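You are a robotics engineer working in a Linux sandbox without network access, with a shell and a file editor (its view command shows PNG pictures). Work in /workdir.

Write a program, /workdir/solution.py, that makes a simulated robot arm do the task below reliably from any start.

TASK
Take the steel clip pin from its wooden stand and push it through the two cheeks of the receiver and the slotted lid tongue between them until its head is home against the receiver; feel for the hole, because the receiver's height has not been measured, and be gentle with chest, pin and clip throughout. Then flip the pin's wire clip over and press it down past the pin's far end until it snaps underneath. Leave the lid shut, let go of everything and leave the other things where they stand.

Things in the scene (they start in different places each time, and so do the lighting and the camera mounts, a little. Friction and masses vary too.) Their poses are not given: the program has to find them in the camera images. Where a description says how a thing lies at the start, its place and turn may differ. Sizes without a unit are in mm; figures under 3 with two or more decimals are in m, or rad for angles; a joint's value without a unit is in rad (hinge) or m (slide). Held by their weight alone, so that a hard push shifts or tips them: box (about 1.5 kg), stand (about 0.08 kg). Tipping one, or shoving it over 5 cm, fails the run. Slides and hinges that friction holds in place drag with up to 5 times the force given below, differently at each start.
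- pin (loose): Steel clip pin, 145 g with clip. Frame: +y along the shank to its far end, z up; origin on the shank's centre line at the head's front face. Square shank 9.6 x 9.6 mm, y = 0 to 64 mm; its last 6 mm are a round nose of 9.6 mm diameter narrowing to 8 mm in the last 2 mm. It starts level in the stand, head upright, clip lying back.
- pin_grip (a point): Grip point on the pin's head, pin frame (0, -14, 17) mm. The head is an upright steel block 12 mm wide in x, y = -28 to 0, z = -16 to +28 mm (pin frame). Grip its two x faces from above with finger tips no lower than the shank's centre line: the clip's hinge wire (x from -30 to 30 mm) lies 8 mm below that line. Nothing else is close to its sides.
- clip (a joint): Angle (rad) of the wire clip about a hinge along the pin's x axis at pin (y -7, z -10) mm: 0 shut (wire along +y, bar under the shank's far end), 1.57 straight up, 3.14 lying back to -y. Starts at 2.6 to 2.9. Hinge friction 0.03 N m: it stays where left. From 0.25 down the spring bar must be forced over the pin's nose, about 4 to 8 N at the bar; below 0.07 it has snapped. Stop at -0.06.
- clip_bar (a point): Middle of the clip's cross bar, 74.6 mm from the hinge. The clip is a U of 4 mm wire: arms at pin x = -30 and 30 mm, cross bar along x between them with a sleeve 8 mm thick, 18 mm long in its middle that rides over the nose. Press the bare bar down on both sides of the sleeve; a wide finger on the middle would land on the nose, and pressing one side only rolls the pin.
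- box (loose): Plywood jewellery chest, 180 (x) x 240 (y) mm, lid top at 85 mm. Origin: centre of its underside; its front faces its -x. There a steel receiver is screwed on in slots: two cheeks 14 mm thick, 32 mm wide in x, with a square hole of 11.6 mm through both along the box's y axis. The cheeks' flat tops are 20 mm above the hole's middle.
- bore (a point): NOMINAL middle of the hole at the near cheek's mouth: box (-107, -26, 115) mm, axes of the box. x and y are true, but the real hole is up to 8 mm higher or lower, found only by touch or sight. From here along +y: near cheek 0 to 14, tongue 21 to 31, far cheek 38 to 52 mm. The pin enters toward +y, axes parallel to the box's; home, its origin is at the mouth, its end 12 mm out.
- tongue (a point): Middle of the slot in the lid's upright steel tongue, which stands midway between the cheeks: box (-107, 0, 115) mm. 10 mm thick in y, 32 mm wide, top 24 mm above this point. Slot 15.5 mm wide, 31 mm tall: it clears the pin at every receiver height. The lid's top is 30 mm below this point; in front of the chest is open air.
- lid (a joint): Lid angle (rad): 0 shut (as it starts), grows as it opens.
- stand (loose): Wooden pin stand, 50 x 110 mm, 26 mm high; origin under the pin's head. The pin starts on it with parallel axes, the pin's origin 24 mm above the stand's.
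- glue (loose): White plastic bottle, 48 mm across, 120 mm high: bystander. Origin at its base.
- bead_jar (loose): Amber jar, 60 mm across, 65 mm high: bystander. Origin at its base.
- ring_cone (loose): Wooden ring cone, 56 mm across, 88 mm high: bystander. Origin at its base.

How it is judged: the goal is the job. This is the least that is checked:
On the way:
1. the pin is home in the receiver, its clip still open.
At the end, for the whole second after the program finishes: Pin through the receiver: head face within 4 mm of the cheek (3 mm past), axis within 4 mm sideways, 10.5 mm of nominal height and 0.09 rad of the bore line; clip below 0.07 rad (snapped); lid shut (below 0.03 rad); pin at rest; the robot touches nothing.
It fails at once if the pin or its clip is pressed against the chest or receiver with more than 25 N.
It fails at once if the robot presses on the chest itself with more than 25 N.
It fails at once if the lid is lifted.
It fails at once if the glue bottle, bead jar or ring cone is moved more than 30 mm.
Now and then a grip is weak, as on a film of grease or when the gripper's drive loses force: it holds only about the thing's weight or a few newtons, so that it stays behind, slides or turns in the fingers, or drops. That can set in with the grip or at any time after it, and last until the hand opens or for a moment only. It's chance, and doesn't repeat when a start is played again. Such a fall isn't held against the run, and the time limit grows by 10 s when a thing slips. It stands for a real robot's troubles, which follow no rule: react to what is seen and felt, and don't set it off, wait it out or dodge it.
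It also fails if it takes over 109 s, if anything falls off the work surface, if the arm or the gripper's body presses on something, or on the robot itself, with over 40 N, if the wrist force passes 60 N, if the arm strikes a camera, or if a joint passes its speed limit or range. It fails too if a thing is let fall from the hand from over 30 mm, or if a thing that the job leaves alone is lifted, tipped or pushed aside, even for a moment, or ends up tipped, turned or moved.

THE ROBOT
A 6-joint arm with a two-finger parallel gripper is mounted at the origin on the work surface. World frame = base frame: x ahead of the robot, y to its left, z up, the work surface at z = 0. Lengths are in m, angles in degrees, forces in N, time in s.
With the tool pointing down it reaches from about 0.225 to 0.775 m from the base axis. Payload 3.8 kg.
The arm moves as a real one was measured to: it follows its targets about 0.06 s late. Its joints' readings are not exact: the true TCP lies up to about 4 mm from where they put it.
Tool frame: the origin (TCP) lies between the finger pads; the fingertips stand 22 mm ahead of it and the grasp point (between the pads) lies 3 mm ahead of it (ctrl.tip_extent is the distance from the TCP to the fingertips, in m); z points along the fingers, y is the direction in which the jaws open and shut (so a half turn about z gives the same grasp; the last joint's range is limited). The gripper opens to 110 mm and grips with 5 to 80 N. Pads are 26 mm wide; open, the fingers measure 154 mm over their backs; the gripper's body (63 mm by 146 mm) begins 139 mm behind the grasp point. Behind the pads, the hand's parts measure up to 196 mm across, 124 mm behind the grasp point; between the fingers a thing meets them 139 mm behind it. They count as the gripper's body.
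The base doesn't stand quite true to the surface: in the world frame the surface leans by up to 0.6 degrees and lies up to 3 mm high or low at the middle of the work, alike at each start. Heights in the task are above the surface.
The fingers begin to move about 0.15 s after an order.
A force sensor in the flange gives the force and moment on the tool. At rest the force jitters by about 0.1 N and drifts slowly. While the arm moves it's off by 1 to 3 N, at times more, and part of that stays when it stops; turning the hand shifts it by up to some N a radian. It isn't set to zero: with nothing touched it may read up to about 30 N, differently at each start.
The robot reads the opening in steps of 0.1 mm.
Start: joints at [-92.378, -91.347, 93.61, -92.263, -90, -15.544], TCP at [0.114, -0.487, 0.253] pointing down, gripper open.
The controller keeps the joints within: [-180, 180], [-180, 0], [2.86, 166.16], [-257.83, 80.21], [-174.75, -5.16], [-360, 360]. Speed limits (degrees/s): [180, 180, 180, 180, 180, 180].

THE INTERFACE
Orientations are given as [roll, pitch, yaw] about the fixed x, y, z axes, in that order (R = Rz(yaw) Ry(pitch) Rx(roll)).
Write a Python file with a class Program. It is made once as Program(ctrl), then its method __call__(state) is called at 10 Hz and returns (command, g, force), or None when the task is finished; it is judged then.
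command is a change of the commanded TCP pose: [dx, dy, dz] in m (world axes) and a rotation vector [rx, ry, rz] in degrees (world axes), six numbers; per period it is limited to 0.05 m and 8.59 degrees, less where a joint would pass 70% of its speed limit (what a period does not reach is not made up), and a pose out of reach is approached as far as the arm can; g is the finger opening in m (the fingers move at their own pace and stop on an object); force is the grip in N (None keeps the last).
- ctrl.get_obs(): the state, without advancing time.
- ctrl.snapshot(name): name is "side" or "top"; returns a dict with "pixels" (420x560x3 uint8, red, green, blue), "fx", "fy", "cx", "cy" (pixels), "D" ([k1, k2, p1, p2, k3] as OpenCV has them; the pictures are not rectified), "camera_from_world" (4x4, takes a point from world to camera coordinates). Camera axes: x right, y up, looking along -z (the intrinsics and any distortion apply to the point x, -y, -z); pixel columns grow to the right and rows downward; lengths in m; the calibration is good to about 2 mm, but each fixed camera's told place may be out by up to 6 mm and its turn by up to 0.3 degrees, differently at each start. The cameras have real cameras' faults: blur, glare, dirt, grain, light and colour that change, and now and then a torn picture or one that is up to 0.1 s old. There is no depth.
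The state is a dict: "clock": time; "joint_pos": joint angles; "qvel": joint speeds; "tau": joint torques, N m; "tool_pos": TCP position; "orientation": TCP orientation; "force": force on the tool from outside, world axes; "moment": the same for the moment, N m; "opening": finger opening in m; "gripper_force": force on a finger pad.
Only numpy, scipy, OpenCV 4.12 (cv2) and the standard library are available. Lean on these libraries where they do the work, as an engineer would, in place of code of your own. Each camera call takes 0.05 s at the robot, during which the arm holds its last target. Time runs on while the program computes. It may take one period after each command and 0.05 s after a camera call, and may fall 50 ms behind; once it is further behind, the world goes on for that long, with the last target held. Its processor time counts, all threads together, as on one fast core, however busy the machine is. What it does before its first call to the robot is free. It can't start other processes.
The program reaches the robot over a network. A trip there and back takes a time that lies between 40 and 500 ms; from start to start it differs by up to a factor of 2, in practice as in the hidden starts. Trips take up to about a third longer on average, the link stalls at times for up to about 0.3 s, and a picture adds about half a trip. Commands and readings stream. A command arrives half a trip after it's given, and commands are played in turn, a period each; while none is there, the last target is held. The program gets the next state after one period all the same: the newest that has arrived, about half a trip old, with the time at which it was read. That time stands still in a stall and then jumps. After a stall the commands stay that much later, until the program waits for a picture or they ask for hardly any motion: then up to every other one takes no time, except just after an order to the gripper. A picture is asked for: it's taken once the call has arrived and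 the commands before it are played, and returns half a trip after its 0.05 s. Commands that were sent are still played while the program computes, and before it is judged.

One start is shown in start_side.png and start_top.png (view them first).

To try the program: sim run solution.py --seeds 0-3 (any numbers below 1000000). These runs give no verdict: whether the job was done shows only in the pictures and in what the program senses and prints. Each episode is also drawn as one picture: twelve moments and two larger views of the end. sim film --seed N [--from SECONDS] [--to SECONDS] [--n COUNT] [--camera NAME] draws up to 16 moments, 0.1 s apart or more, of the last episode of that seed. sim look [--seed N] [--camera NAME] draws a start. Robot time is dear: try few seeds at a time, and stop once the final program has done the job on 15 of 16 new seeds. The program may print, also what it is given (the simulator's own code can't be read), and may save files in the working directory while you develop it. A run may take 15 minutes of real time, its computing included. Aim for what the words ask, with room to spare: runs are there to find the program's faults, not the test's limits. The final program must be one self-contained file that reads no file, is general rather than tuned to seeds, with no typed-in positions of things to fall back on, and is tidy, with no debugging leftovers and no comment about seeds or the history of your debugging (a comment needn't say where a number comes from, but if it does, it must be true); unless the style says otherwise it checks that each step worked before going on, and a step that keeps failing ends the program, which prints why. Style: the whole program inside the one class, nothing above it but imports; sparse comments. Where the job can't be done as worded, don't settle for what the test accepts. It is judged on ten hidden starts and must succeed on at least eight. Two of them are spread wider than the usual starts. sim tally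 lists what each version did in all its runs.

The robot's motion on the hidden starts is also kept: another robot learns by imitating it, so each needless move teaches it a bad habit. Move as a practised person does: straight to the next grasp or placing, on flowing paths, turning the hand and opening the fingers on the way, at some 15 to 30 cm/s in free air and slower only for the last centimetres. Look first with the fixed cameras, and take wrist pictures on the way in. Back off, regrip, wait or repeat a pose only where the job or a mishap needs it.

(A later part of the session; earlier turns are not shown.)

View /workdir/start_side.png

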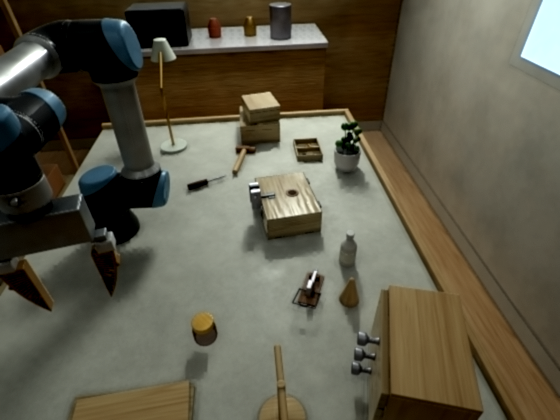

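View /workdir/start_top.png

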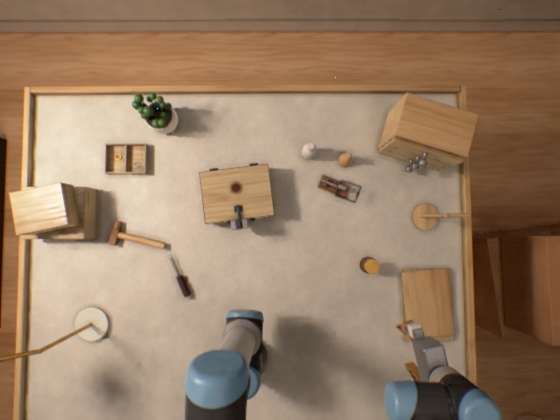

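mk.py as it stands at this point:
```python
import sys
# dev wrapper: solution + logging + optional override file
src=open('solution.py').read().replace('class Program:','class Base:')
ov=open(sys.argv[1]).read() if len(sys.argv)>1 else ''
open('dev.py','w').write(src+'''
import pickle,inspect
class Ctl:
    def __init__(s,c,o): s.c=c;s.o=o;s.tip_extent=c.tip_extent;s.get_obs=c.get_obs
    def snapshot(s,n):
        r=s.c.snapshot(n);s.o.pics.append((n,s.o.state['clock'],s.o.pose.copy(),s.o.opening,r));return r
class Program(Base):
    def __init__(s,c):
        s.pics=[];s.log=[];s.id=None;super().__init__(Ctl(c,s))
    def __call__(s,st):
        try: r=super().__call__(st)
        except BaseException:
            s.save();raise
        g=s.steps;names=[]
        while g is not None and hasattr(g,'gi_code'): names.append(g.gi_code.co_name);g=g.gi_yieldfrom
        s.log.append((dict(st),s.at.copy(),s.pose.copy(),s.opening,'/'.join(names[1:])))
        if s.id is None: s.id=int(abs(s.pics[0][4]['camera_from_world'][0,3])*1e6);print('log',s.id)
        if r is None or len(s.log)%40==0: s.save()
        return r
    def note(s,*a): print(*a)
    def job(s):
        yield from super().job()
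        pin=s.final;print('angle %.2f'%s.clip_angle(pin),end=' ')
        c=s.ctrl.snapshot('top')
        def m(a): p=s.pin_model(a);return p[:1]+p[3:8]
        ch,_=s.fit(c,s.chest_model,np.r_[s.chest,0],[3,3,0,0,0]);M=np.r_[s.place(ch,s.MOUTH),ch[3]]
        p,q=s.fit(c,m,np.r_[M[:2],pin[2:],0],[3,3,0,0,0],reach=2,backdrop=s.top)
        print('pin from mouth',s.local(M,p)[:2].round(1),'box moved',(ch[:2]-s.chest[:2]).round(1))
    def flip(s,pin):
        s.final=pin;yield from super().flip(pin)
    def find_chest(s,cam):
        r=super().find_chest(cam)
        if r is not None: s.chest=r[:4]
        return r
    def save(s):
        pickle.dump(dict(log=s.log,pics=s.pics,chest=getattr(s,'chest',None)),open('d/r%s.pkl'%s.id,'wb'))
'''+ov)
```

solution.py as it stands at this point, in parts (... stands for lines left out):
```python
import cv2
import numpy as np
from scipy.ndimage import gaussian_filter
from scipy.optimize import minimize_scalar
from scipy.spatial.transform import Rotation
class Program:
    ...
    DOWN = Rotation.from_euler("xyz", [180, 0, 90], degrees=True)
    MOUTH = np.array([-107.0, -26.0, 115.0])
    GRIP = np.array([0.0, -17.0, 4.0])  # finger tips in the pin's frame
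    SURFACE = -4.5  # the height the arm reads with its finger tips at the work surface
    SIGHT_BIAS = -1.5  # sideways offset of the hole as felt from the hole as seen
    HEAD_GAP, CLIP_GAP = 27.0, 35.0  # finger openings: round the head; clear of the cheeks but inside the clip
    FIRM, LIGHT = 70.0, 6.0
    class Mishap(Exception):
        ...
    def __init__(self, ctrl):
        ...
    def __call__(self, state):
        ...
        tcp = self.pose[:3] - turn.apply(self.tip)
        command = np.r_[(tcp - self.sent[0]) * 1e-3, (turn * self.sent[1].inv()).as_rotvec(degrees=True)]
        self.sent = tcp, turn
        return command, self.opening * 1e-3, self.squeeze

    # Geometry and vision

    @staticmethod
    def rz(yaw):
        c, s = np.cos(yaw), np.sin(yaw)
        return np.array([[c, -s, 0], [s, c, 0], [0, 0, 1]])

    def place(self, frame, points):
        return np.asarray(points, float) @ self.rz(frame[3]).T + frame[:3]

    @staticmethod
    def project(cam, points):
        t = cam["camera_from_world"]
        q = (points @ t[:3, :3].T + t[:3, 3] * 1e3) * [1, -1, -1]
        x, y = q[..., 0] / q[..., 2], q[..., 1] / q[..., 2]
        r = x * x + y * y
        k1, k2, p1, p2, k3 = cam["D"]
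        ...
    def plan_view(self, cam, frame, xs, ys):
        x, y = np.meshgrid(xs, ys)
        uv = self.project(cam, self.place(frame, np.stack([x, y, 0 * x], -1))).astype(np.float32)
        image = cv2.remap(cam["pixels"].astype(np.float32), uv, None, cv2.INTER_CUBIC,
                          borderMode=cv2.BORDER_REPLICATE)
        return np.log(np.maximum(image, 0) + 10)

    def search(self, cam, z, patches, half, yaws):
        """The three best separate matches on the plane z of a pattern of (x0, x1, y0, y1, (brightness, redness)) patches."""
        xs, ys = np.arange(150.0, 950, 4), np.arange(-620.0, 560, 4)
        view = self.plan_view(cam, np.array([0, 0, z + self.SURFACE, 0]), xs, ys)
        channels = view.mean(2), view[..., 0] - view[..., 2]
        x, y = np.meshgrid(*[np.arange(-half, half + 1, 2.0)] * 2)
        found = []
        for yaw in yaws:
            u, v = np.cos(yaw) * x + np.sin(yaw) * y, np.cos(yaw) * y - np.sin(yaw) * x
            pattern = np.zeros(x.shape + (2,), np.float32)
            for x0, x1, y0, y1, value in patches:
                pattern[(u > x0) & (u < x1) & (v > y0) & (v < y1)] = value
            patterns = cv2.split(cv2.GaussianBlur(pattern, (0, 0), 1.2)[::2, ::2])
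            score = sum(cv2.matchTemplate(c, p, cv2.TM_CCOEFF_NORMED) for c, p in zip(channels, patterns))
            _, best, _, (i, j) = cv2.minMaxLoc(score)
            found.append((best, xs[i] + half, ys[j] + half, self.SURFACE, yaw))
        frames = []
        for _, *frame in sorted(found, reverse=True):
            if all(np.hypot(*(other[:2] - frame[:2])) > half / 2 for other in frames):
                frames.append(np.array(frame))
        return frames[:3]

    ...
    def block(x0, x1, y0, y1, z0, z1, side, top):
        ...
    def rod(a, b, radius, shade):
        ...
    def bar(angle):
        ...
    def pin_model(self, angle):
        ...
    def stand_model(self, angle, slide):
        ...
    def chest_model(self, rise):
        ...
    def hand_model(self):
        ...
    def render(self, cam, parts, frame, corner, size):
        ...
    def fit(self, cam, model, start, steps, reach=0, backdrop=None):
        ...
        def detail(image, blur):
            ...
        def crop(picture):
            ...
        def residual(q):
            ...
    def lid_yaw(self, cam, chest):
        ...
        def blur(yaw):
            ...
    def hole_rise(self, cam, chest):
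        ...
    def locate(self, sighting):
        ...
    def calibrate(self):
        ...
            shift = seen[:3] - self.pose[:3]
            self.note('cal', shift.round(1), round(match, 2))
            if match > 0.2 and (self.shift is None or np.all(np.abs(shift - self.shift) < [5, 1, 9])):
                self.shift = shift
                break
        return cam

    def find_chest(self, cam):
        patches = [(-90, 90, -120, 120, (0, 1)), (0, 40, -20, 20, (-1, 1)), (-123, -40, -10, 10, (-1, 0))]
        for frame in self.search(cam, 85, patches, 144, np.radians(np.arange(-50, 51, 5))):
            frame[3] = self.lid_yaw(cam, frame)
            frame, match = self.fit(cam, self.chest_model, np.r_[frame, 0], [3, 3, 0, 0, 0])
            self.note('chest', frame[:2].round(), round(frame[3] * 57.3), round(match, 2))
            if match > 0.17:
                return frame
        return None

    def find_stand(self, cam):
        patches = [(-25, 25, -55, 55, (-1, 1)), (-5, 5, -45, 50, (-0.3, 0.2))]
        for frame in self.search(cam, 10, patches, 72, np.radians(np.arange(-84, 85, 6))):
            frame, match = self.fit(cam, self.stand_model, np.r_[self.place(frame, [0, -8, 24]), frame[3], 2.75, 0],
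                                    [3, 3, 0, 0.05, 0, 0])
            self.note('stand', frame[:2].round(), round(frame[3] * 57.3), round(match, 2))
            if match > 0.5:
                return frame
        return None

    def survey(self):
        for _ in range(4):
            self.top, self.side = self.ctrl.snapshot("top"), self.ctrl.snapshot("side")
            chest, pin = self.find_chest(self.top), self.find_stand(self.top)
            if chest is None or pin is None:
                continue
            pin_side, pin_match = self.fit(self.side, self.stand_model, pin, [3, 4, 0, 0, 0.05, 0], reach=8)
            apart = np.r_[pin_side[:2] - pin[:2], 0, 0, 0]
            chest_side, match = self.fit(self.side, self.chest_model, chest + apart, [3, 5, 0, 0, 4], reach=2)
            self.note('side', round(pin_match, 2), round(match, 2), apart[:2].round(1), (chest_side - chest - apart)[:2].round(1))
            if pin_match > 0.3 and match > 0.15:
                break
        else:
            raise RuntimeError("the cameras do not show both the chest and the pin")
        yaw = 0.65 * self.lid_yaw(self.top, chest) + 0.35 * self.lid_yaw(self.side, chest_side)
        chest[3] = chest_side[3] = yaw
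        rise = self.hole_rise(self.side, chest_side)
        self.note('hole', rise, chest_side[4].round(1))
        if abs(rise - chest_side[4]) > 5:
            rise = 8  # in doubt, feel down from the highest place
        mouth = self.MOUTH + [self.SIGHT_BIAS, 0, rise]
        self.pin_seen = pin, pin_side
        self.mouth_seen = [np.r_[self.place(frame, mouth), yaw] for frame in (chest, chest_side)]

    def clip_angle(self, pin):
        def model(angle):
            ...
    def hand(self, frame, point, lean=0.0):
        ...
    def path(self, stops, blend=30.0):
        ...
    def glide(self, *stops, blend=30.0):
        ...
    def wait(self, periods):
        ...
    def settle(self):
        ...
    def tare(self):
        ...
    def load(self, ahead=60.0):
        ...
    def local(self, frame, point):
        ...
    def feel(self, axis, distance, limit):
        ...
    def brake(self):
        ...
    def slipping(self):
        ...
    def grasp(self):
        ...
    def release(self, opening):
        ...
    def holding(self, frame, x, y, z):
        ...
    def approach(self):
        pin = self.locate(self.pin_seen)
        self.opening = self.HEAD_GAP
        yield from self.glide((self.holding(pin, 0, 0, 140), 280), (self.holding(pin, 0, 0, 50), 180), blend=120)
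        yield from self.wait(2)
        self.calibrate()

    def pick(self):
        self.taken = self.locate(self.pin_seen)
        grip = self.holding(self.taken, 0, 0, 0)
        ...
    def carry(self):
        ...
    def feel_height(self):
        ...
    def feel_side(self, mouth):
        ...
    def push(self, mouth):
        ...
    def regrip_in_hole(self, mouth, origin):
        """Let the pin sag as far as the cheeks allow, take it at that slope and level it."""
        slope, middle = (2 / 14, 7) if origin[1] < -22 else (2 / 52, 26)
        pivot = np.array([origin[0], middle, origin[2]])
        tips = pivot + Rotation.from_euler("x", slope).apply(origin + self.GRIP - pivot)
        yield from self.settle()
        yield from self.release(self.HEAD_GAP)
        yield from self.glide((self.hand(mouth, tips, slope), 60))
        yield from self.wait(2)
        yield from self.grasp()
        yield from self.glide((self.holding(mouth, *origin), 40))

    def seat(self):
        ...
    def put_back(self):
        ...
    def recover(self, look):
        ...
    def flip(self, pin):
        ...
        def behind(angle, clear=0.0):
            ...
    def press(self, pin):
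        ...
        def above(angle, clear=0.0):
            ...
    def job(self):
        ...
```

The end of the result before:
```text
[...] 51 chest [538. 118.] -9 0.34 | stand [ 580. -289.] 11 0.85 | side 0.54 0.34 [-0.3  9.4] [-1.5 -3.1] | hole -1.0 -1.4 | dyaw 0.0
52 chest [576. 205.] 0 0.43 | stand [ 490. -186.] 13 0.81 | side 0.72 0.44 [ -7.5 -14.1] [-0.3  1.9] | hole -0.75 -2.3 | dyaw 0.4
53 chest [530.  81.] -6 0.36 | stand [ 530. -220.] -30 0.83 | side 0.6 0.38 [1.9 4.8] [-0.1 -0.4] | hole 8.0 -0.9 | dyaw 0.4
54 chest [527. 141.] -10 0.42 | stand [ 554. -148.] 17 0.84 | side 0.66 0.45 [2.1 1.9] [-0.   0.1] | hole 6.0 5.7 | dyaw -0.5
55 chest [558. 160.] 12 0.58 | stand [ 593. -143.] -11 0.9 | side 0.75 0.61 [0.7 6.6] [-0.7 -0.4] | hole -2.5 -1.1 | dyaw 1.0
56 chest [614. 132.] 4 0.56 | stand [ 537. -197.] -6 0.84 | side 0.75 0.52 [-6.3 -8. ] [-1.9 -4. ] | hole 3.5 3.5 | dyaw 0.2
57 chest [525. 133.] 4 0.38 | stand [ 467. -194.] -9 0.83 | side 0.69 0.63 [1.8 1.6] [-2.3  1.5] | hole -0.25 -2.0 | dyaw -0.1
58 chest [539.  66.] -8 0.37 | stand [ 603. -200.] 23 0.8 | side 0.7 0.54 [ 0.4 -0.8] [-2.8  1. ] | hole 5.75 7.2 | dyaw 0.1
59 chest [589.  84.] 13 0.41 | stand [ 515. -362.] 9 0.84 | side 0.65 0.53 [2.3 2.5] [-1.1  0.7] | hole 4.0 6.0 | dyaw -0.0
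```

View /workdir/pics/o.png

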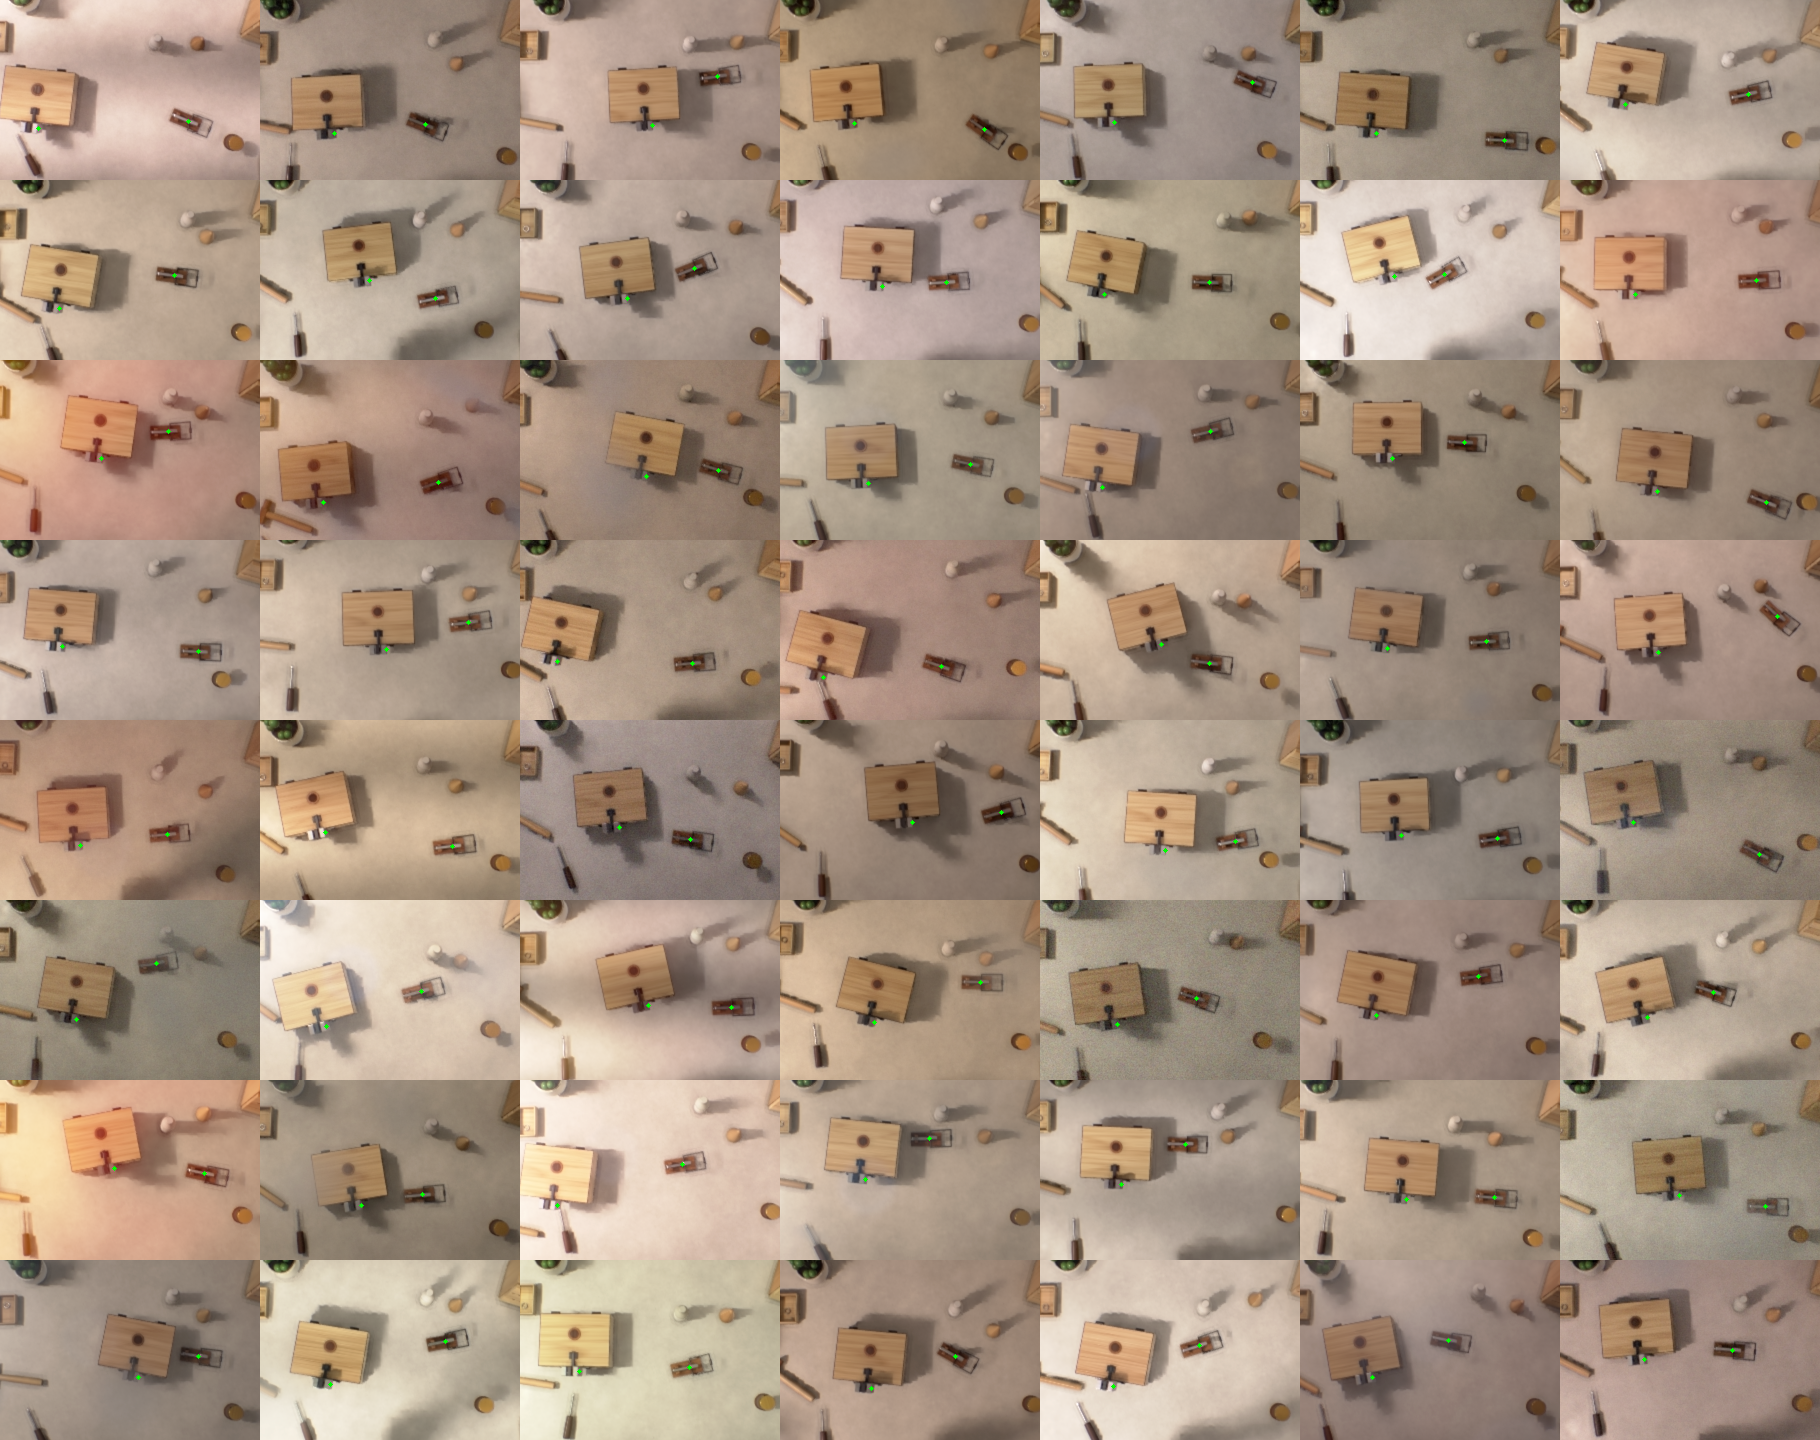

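```bash
cd /workdir; python3 - <<'E'
import pickle,glob,cv2,numpy as np
F=sorted(glob.glob('d/g*.pkl'));d=pickle.load(open(F[23],'rb'))
cv2.imwrite('pics/o.png',cv2.resize(np.hstack([d[n][0]['pixels'] for n in('top','side')]),None,fx=1.7,fy=1.7,interpolation=cv2.INTER_CUBIC)[...,::-1])
print(d['top'][0]['camera_from_world'][0,3])
E
```

View /workdir/pics/o.png

```text
-0.08070848992982839
```

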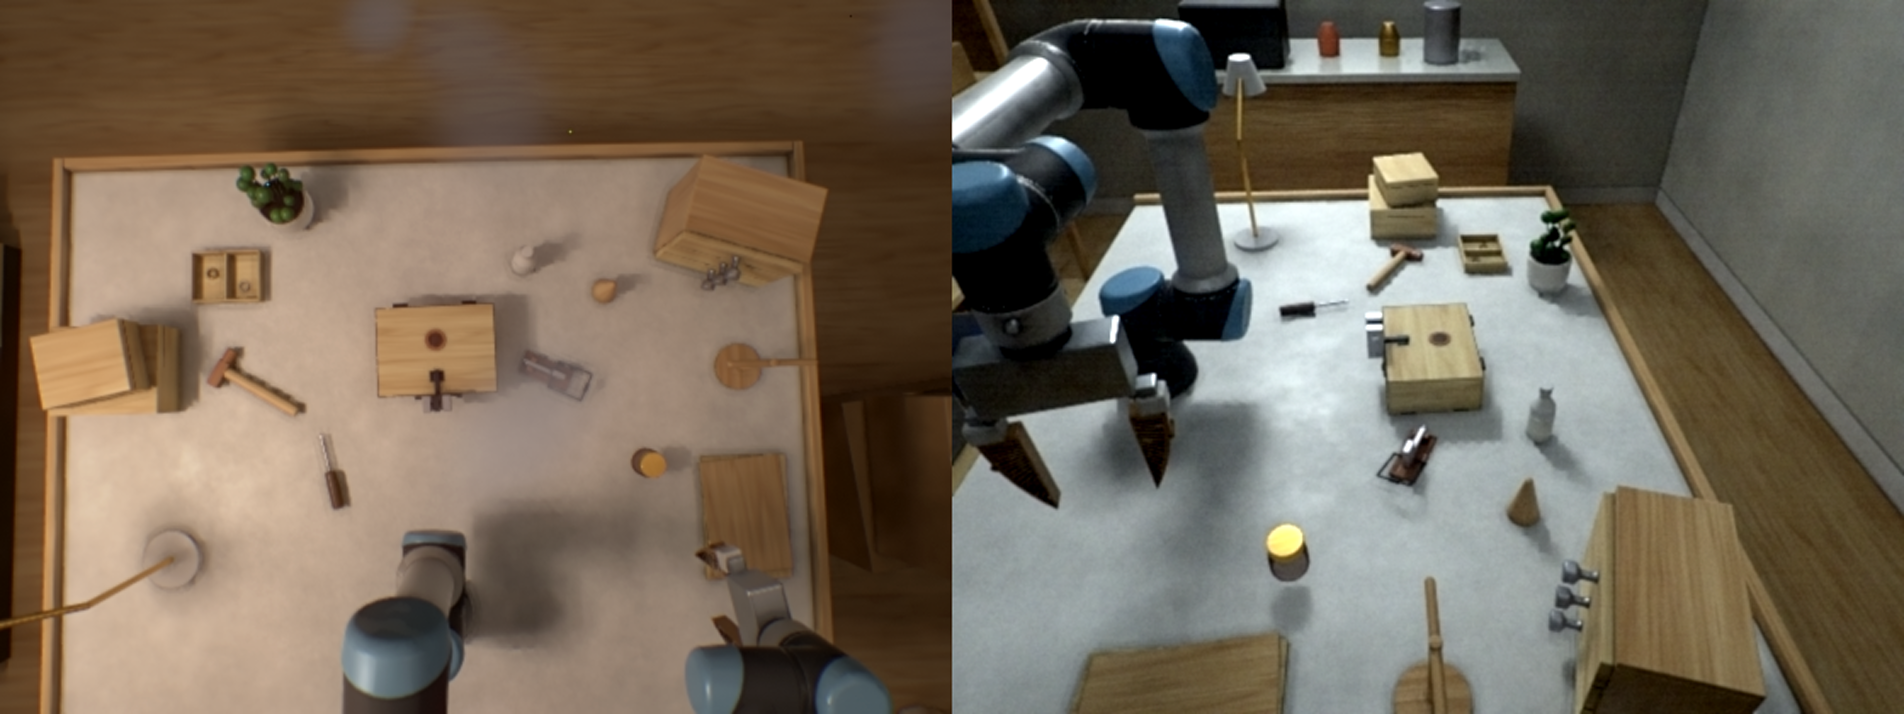

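```bash
cd /workdir; python3 - <<'E'
s=open('solution.py').read()
def rep(a,b):
    global s
    assert s.count(a)==1,(a,s.count(a)); s=s.replace(a,b)
a=s.index("    def search(");b=s.index("    @staticmethod\n    def block")
s=s[:a]+'''    def search(self, z, patches, half, yaws):
        """Likely frames for a pattern of (x0, x1, y0, y1, (brightness, redness)) patches on the plane z.

        A smudged lens may wash out the colour or hide the thing, so later guesses use brightness or the side camera.
        """
        xs, ys = np.arange(150.0, 950, 4), np.arange(-620.0, 560, 4)
        x, y = np.meshgrid(*[np.arange(-half, half + 1, 2.0)] * 2)
        for cam, used in ((self.top, 2), (self.top, 1), (self.side, 2)):
            view = self.plan_view(cam, np.array([0, 0, z + self.SURFACE, 0]), xs, ys)
            channels = (view.mean(2), view[..., 0] - view[..., 2])[:used]
            found, tried = [], []
            for yaw in yaws:
                u, v = np.cos(yaw) * x + np.sin(yaw) * y, np.cos(yaw) * y - np.sin(yaw) * x
                pattern = np.zeros(x.shape + (2,), np.float32)
                for x0, x1, y0, y1, value in patches:
                    pattern[(u > x0) & (u < x1) & (v > y0) & (v < y1)] = value
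                patterns = cv2.split(cv2.GaussianBlur(pattern, (0, 0), 1.2)[::2, ::2])
                score = sum(cv2.matchTemplate(c, p, cv2.TM_CCOEFF_NORMED) for c, p in zip(channels, patterns))
                _, best, _, (i, j) = cv2.minMaxLoc(score)
                found.append((best, xs[i] + half, ys[j] + half, self.SURFACE, yaw))
            for _, *frame in sorted(found, reverse=True):
                if len(tried) < 3 and all(np.hypot(*(other[:2] - frame[:2])) > half / 2 for other in tried):
                    tried.append(np.array(frame))
                    yield np.array(frame), 0 if cam is self.top else 6

'''+s[b:]
rep('''    def find_chest(self, cam):''','''    def find_chest(self):''')
rep('''for frame in self.search(cam, 85, patches, 144, np.radians(np.arange(-50, 51, 5))):
            frame[3] = self.lid_yaw(cam, frame)
            frame, match = self.fit(cam, self.chest_model, np.r_[frame, 0], [3, 3, 0, 0, 0])''','''for frame, reach in self.search(85, patches, 144, np.radians(np.arange(-50, 51, 5))):
            frame[3] = self.lid_yaw(self.top, frame)
            frame, match = self.fit(self.top, self.chest_model, np.r_[frame, 0], [3, 3, 0, 0, 0], reach)''')
rep('''    def find_stand(self, cam):''','''    def find_stand(self):''')
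rep('''for frame in self.search(cam, 10, patches, 72, np.radians(np.arange(-84, 85, 6))):
            frame, match = self.fit(cam, self.stand_model, np.r_[self.place(frame, [0, -8, 24]), frame[3], 2.75, 0],
                                    [3, 3, 0, 0.05, 0, 0])''','''for frame, reach in self.search(10, patches, 72, np.radians(np.arange(-84, 85, 6))):
            start = np.r_[self.place(frame, [0, -8, 24]), frame[3], 2.75, 0]
            frame, match = self.fit(self.top, self.stand_model, start, [3, 3, 0, 0.05, 0, 0], reach)''')
rep("self.find_chest(self.top), self.find_stand(self.top)","self.find_chest(), self.find_stand()")
rep("0.65 * self.lid_yaw(self.top, chest) + 0.35 *","0.75 * self.lid_yaw(self.top, chest) + 0.25 *")
rep('''        yield from self.wait(2)
        self.calibrate()

    def pick''','''        yield from self.wait(2)
        self.calibrate()
        if self.shift is None:
            self.opening = self.CLIP_GAP

    def pick''')
open('solution.py','w').write(s)
m=open('mk.py').read().replace("find_chest(s,cam)","find_chest(s)").replace("find_chest(cam)","find_chest()");open('mk.py','w').write(m)
E
cat > tv2.py <<'E'
import pickle,numpy as np,solution,glob,itertools
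class C:
    tip_extent=.022
    def snapshot(s,n): return d[n][0]
class P(solution.Program):
    def note(s,*a): print(*a,end=' | ')
F=sorted(glob.glob('d/g*.pkl'))
d=pickle.load(open(F[23],'rb'));P(C()).survey();print()
w=[[],[]]
for f in F[::4]:
    d=pickle.load(open(f,'rb'));p=solution.Program(C());p.note=lambda *a:0;p.survey()
    L=[]
    p.note=lambda *a:L.append(a)
    S=p.search;allc=[]
    for fn,k in((p.find_chest,0),(p.find_stand,1)):
        true=fn();cands=[]
        p.search=lambda *a:(cands.extend(S(*a)) or []);fn()
        good=0
        for c in cands:
            p.search=lambda *a:[c];L.clear();fn()
            if np.hypot(*(L[0][1]-true[:2]))>15:w[k].append(L[0][3])
            else: good+=1
        p.search=S;print(good,end=' ')
print(sorted(w[0])[-5:],sorted(w[1])[-5:])
E
OMP_NUM_THREADS=1 python3 tv2.py
cat > e5.py <<'E'
    n=0
    def mode(s): return {111150:'carry',89328:'bias',123394:'in10',101017:'in30',101185:'in55',103851:'nosnap',124725:'top',106551:'miss'}[s.id]
    def slipping(s):
        m=s.mode();t=s.state['clock']
        if s.n==0:
            if not hasattr(s,'t0'): s.t0=t;print('MODE',m)
            if m=='carry' and t>s.t0+1.8 or m=='top' and t>s.t0+4.3: s.n=1;return True
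            if m[:2]=='in' and s.inside and s.local(s.locate(s.mouth_seen),s.at)[1]+17+64>int(m[2:]): s.n=1;s.squeeze=5;return True
        return super().slipping()
    def feel_height(s):
        if s.mode()=='bias': s.mouth_seen=[f+[3,0,0,0] for f in s.mouth_seen]
        return (yield from super().feel_height())
    def press(s,pin):
        s.n+=1
        r=yield from super().press(pin+[0,0,14,0] if s.mode()=='miss' and s.n==1 else pin)
        return r and s.mode()!='nosnap'
E
python3 mk.py e5.py; sim run dev.py --seeds 0-7 2>&1 | grep -v -e drawn -e printed -e cal -e chest -e 'stand \[' -e 'side 0' -e hole
```

```text
chest [535. -13.] 1 0.43 | stand [ 665. -405.] 13 0.16 | stand [ 292. -479.] 1 0.15 | stand [ 751. -268.] 30 0.17 | stand [ 665. -405.] 13 0.16 | stand [ 750. -268.] 29 0.18 | stand [ 289. -479.] -5 0.14 | stand [ 680. -362.] -1 0.12 | stand [ 484. -250.] -26 0.77 | side 0.71 0.56 [12.1 -1.1] [-0.3 -2.5] | hole 0.5 0.8 | 
1 2 3 3 3 3 3 3 3 2 3 2 1 3 2 3 2 3 3 2 2 2 2 2 2 3 1 3 3 3 [np.float64(0.16), np.float64(0.17), np.float64(0.18), np.float64(0.2), np.float64(0.22)] [np.float64(0.36), np.float64(0.36), np.float64(0.37), np.float64(0.37), np.float64(0.39)]
seed 0: ran (41.23 s, 1.67 s of it while the program computed)
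  peaks (forces smoothed over 0.04 s; joint_speed as a share of its limit): {'wrist_N': 6.56, 'joint_speed': 0.27}
    log 111150
    MODE carry
    8.0 s: the grip slipped
    refit [ 0.42 -0.72  0.   -0.   -0.01  2.63] 0.6695663064380364 0.21656579429120992
    rise -1.9
    stop [ 0.   0.3 -0. ]
    snap [0.0, -0.0, 0.6, 0.3, 0.5, 0.6, 1.3, 2.1, 3.4, 4.5, 5.1, 2.6, 1.9, 2.1, 1.8, 1.3, 0.5, 0.4]
    The pin is home and the clip is shut.
    angle 0.13 pin from mouth [-0.8  1.7] box moved [0.1 0.2]
seed 1: ran (39.74 s, 1.63 s of it while the program computed)
  peaks (forces smoothed over 0.04 s; joint_speed as a share of its limit): {'wrist_N': 8.3, 'joint_speed': 0.21}
    log 89328
    MODE bias
    6.1 s: the grip slipped
    8.3 s: the grip slipped
    refit [-0.29  0.89  0.   -0.01  0.01 -0.26] 0.5821712742862685 0.3237449192507189
    rise -0.1
    stop [ -0.  -67.3  -0. ]
    dx -3.6
    stop [ 0. -3.  0.]
    snap [0.0, -0.1, -0.4, -0.5, -0.4, 0.4, 0.8, 1.7, 2.3, 3.1, 3.9, 3.3, 1.5, 1.0, 1.0, -0.1, -0.7, 0.2, -0.6, -0.3]
    The pin is home and the clip is shut.
    angle -0.01 pin from mouth [-1.2 -0.4] box moved [0.2 1.1]
seed 2: ran (31.54 s, 1.14 s of it while the program computed)
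  peaks (forces smoothed over 0.04 s; joint_speed as a share of its limit): {'wrist_N': 6.62, 'joint_speed': 0.27}
    log 123394
    MODE in10
    rise -0.9
    stop [  0.  -40.5   0. ]
    stop [ 0.1 -2.   0.4]
    snap [0.0, -0.2, -0.5, -0.3, -0.8, 0.4, 1.4, 2.4, 3.0, 4.4, 3.8, 1.8, 1.1, 1.4, 0.8, -0.1, -0.3, -0.1, -0.3]
    The pin is home and the clip is shut.
    angle 0.34 pin from mouth [-1.1 -0.2] box moved [-0.3  0.9]
seed 3: ran (29.3 s, 1.07 s of it while the program computed)
  peaks (forces smoothed over 0.04 s; joint_speed as a share of its limit): {'wrist_N': 5.91, 'joint_speed': 0.25}
    log 101017
    MODE in30
    rise 0.7
    stop [ -0.  -11.4  -0. ]
    stop [-0.  -0.9 -0. ]
    snap [0.0, 0.2, 0.1, -0.5, -0.1, 1.3, 2.2, 2.7, 4.1, 5.1, 2.5, 1.7, 1.6, 1.1, -0.1, -0.3, -0.3, -0.3, -0.3]
    The pin is home and the clip is shut.
    angle -0.00 pin from mouth [-1.   0.9] box moved [-0.2  0.4]
seed 4: ran (32.63 s, 1.12 s of it while the program computed)
  peaks (forces smoothed over 0.04 s; joint_speed as a share of its limit): {'wrist_N': 5.72, 'joint_speed': 0.26}
    log 101185
    MODE in55
    rise -0.8
    stop [ 0. -4. -0.]
    stop [ 0.  -0.7  0. ]
    snap [0.0, 0.2, 0.7, 0.9, 0.0, 0.6, 1.7, 2.6, 4.1, 4.6, 4.8, 2.3, 2.0, 2.0, 1.3, 0.2, 0.1, -0.1, -0.3]
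    The pin is home and the clip is shut.
    angle 0.02 pin from mouth [-1.2  0.6] box moved [-0.4  1.2]
seed 5: ran (37.23 s, 1.62 s of it while the program computed)
  peaks (forces smoothed over 0.04 s; joint_speed as a share of its limit): {'wrist_N': 9.13, 'joint_speed': 0.31}
    log 103851
    MODE nosnap
    6.6 s: the grip slipped
    refit [ 0.28  0.21  0.    0.01 -0.   -1.92] 0.5358311551012134 0.16168097293351213
    rise -2.0
    stop [ 0.  -0.8 -0. ]
    snap [0.0, 0.0, 0.2, -0.1, 0.6, 1.0, 1.6, 1.6, 2.3, 3.5, 3.8, 4.4, 3.6, 1.8, 1.3, 0.3, 0.1, 0.3, 0.1]
    The pin is home and the clip is shut.
    angle 0.01 pin from mouth [-1.1  0.9] box moved [0.1 1.2]
seed 6: ran (43.88 s, 1.87 s of it while the program computed)
  peaks (forces smoothed over 0.04 s; joint_speed as a share of its limit): {'wrist_N': 6.09, 'joint_speed': 0.29}
    log 124725
    MODE top
    10.6 s: the grip slipped
    refit [ 0.01  0.24  0.   -0.01  0.   -0.1 ] 0.5442131095769194 0.15752765210807296
    rise -1.6
    stop [-0.  -0.8  0. ]
    snap [0.0, 0.2, 0.2, 0.4, -0.2, -0.2, 1.1, 2.4, 3.2, 4.0, 5.0, 2.1, 1.7, 1.8, 1.5, 0.2, 0.3, 0.2, 0.2]
    The pin is home and the clip is shut.
    angle -0.01 pin from mouth [-0.9 -0.4] box moved [-0.4  0.9]
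seed 7: ran (38.21 s, 1.12 s of it while the program computed)
  peaks (forces smoothed over 0.04 s; joint_speed as a share of its limit): {'wrist_N': 6.18, 'joint_speed': 0.34}
    log 106551
    MODE miss
    rise 0.1
    stop [ 0.4 -0.   0. ]
    snap [0.0, -0.3, -0.7, 0.4, 0.4, 0.5, 0.2, 0.1, 0.3, 0.2, 0.3, 0.6, 0.2, 0.0, 0.3, 1.0, 0.9, 0.9]
    snap [0.0, -0.1, -0.2, -0.3, 0.3, 0.3, 1.7, 3.5, 4.1, 5.1, 2.8, 1.9, 1.5, 1.2, 0.4, -0.1, -0.2, -0.4, -0.1]
    The pin is home and the clip is shut.
    angle 0.07 pin from mouth [-1.6  0.5] box moved [0. 1.]
8 run
```

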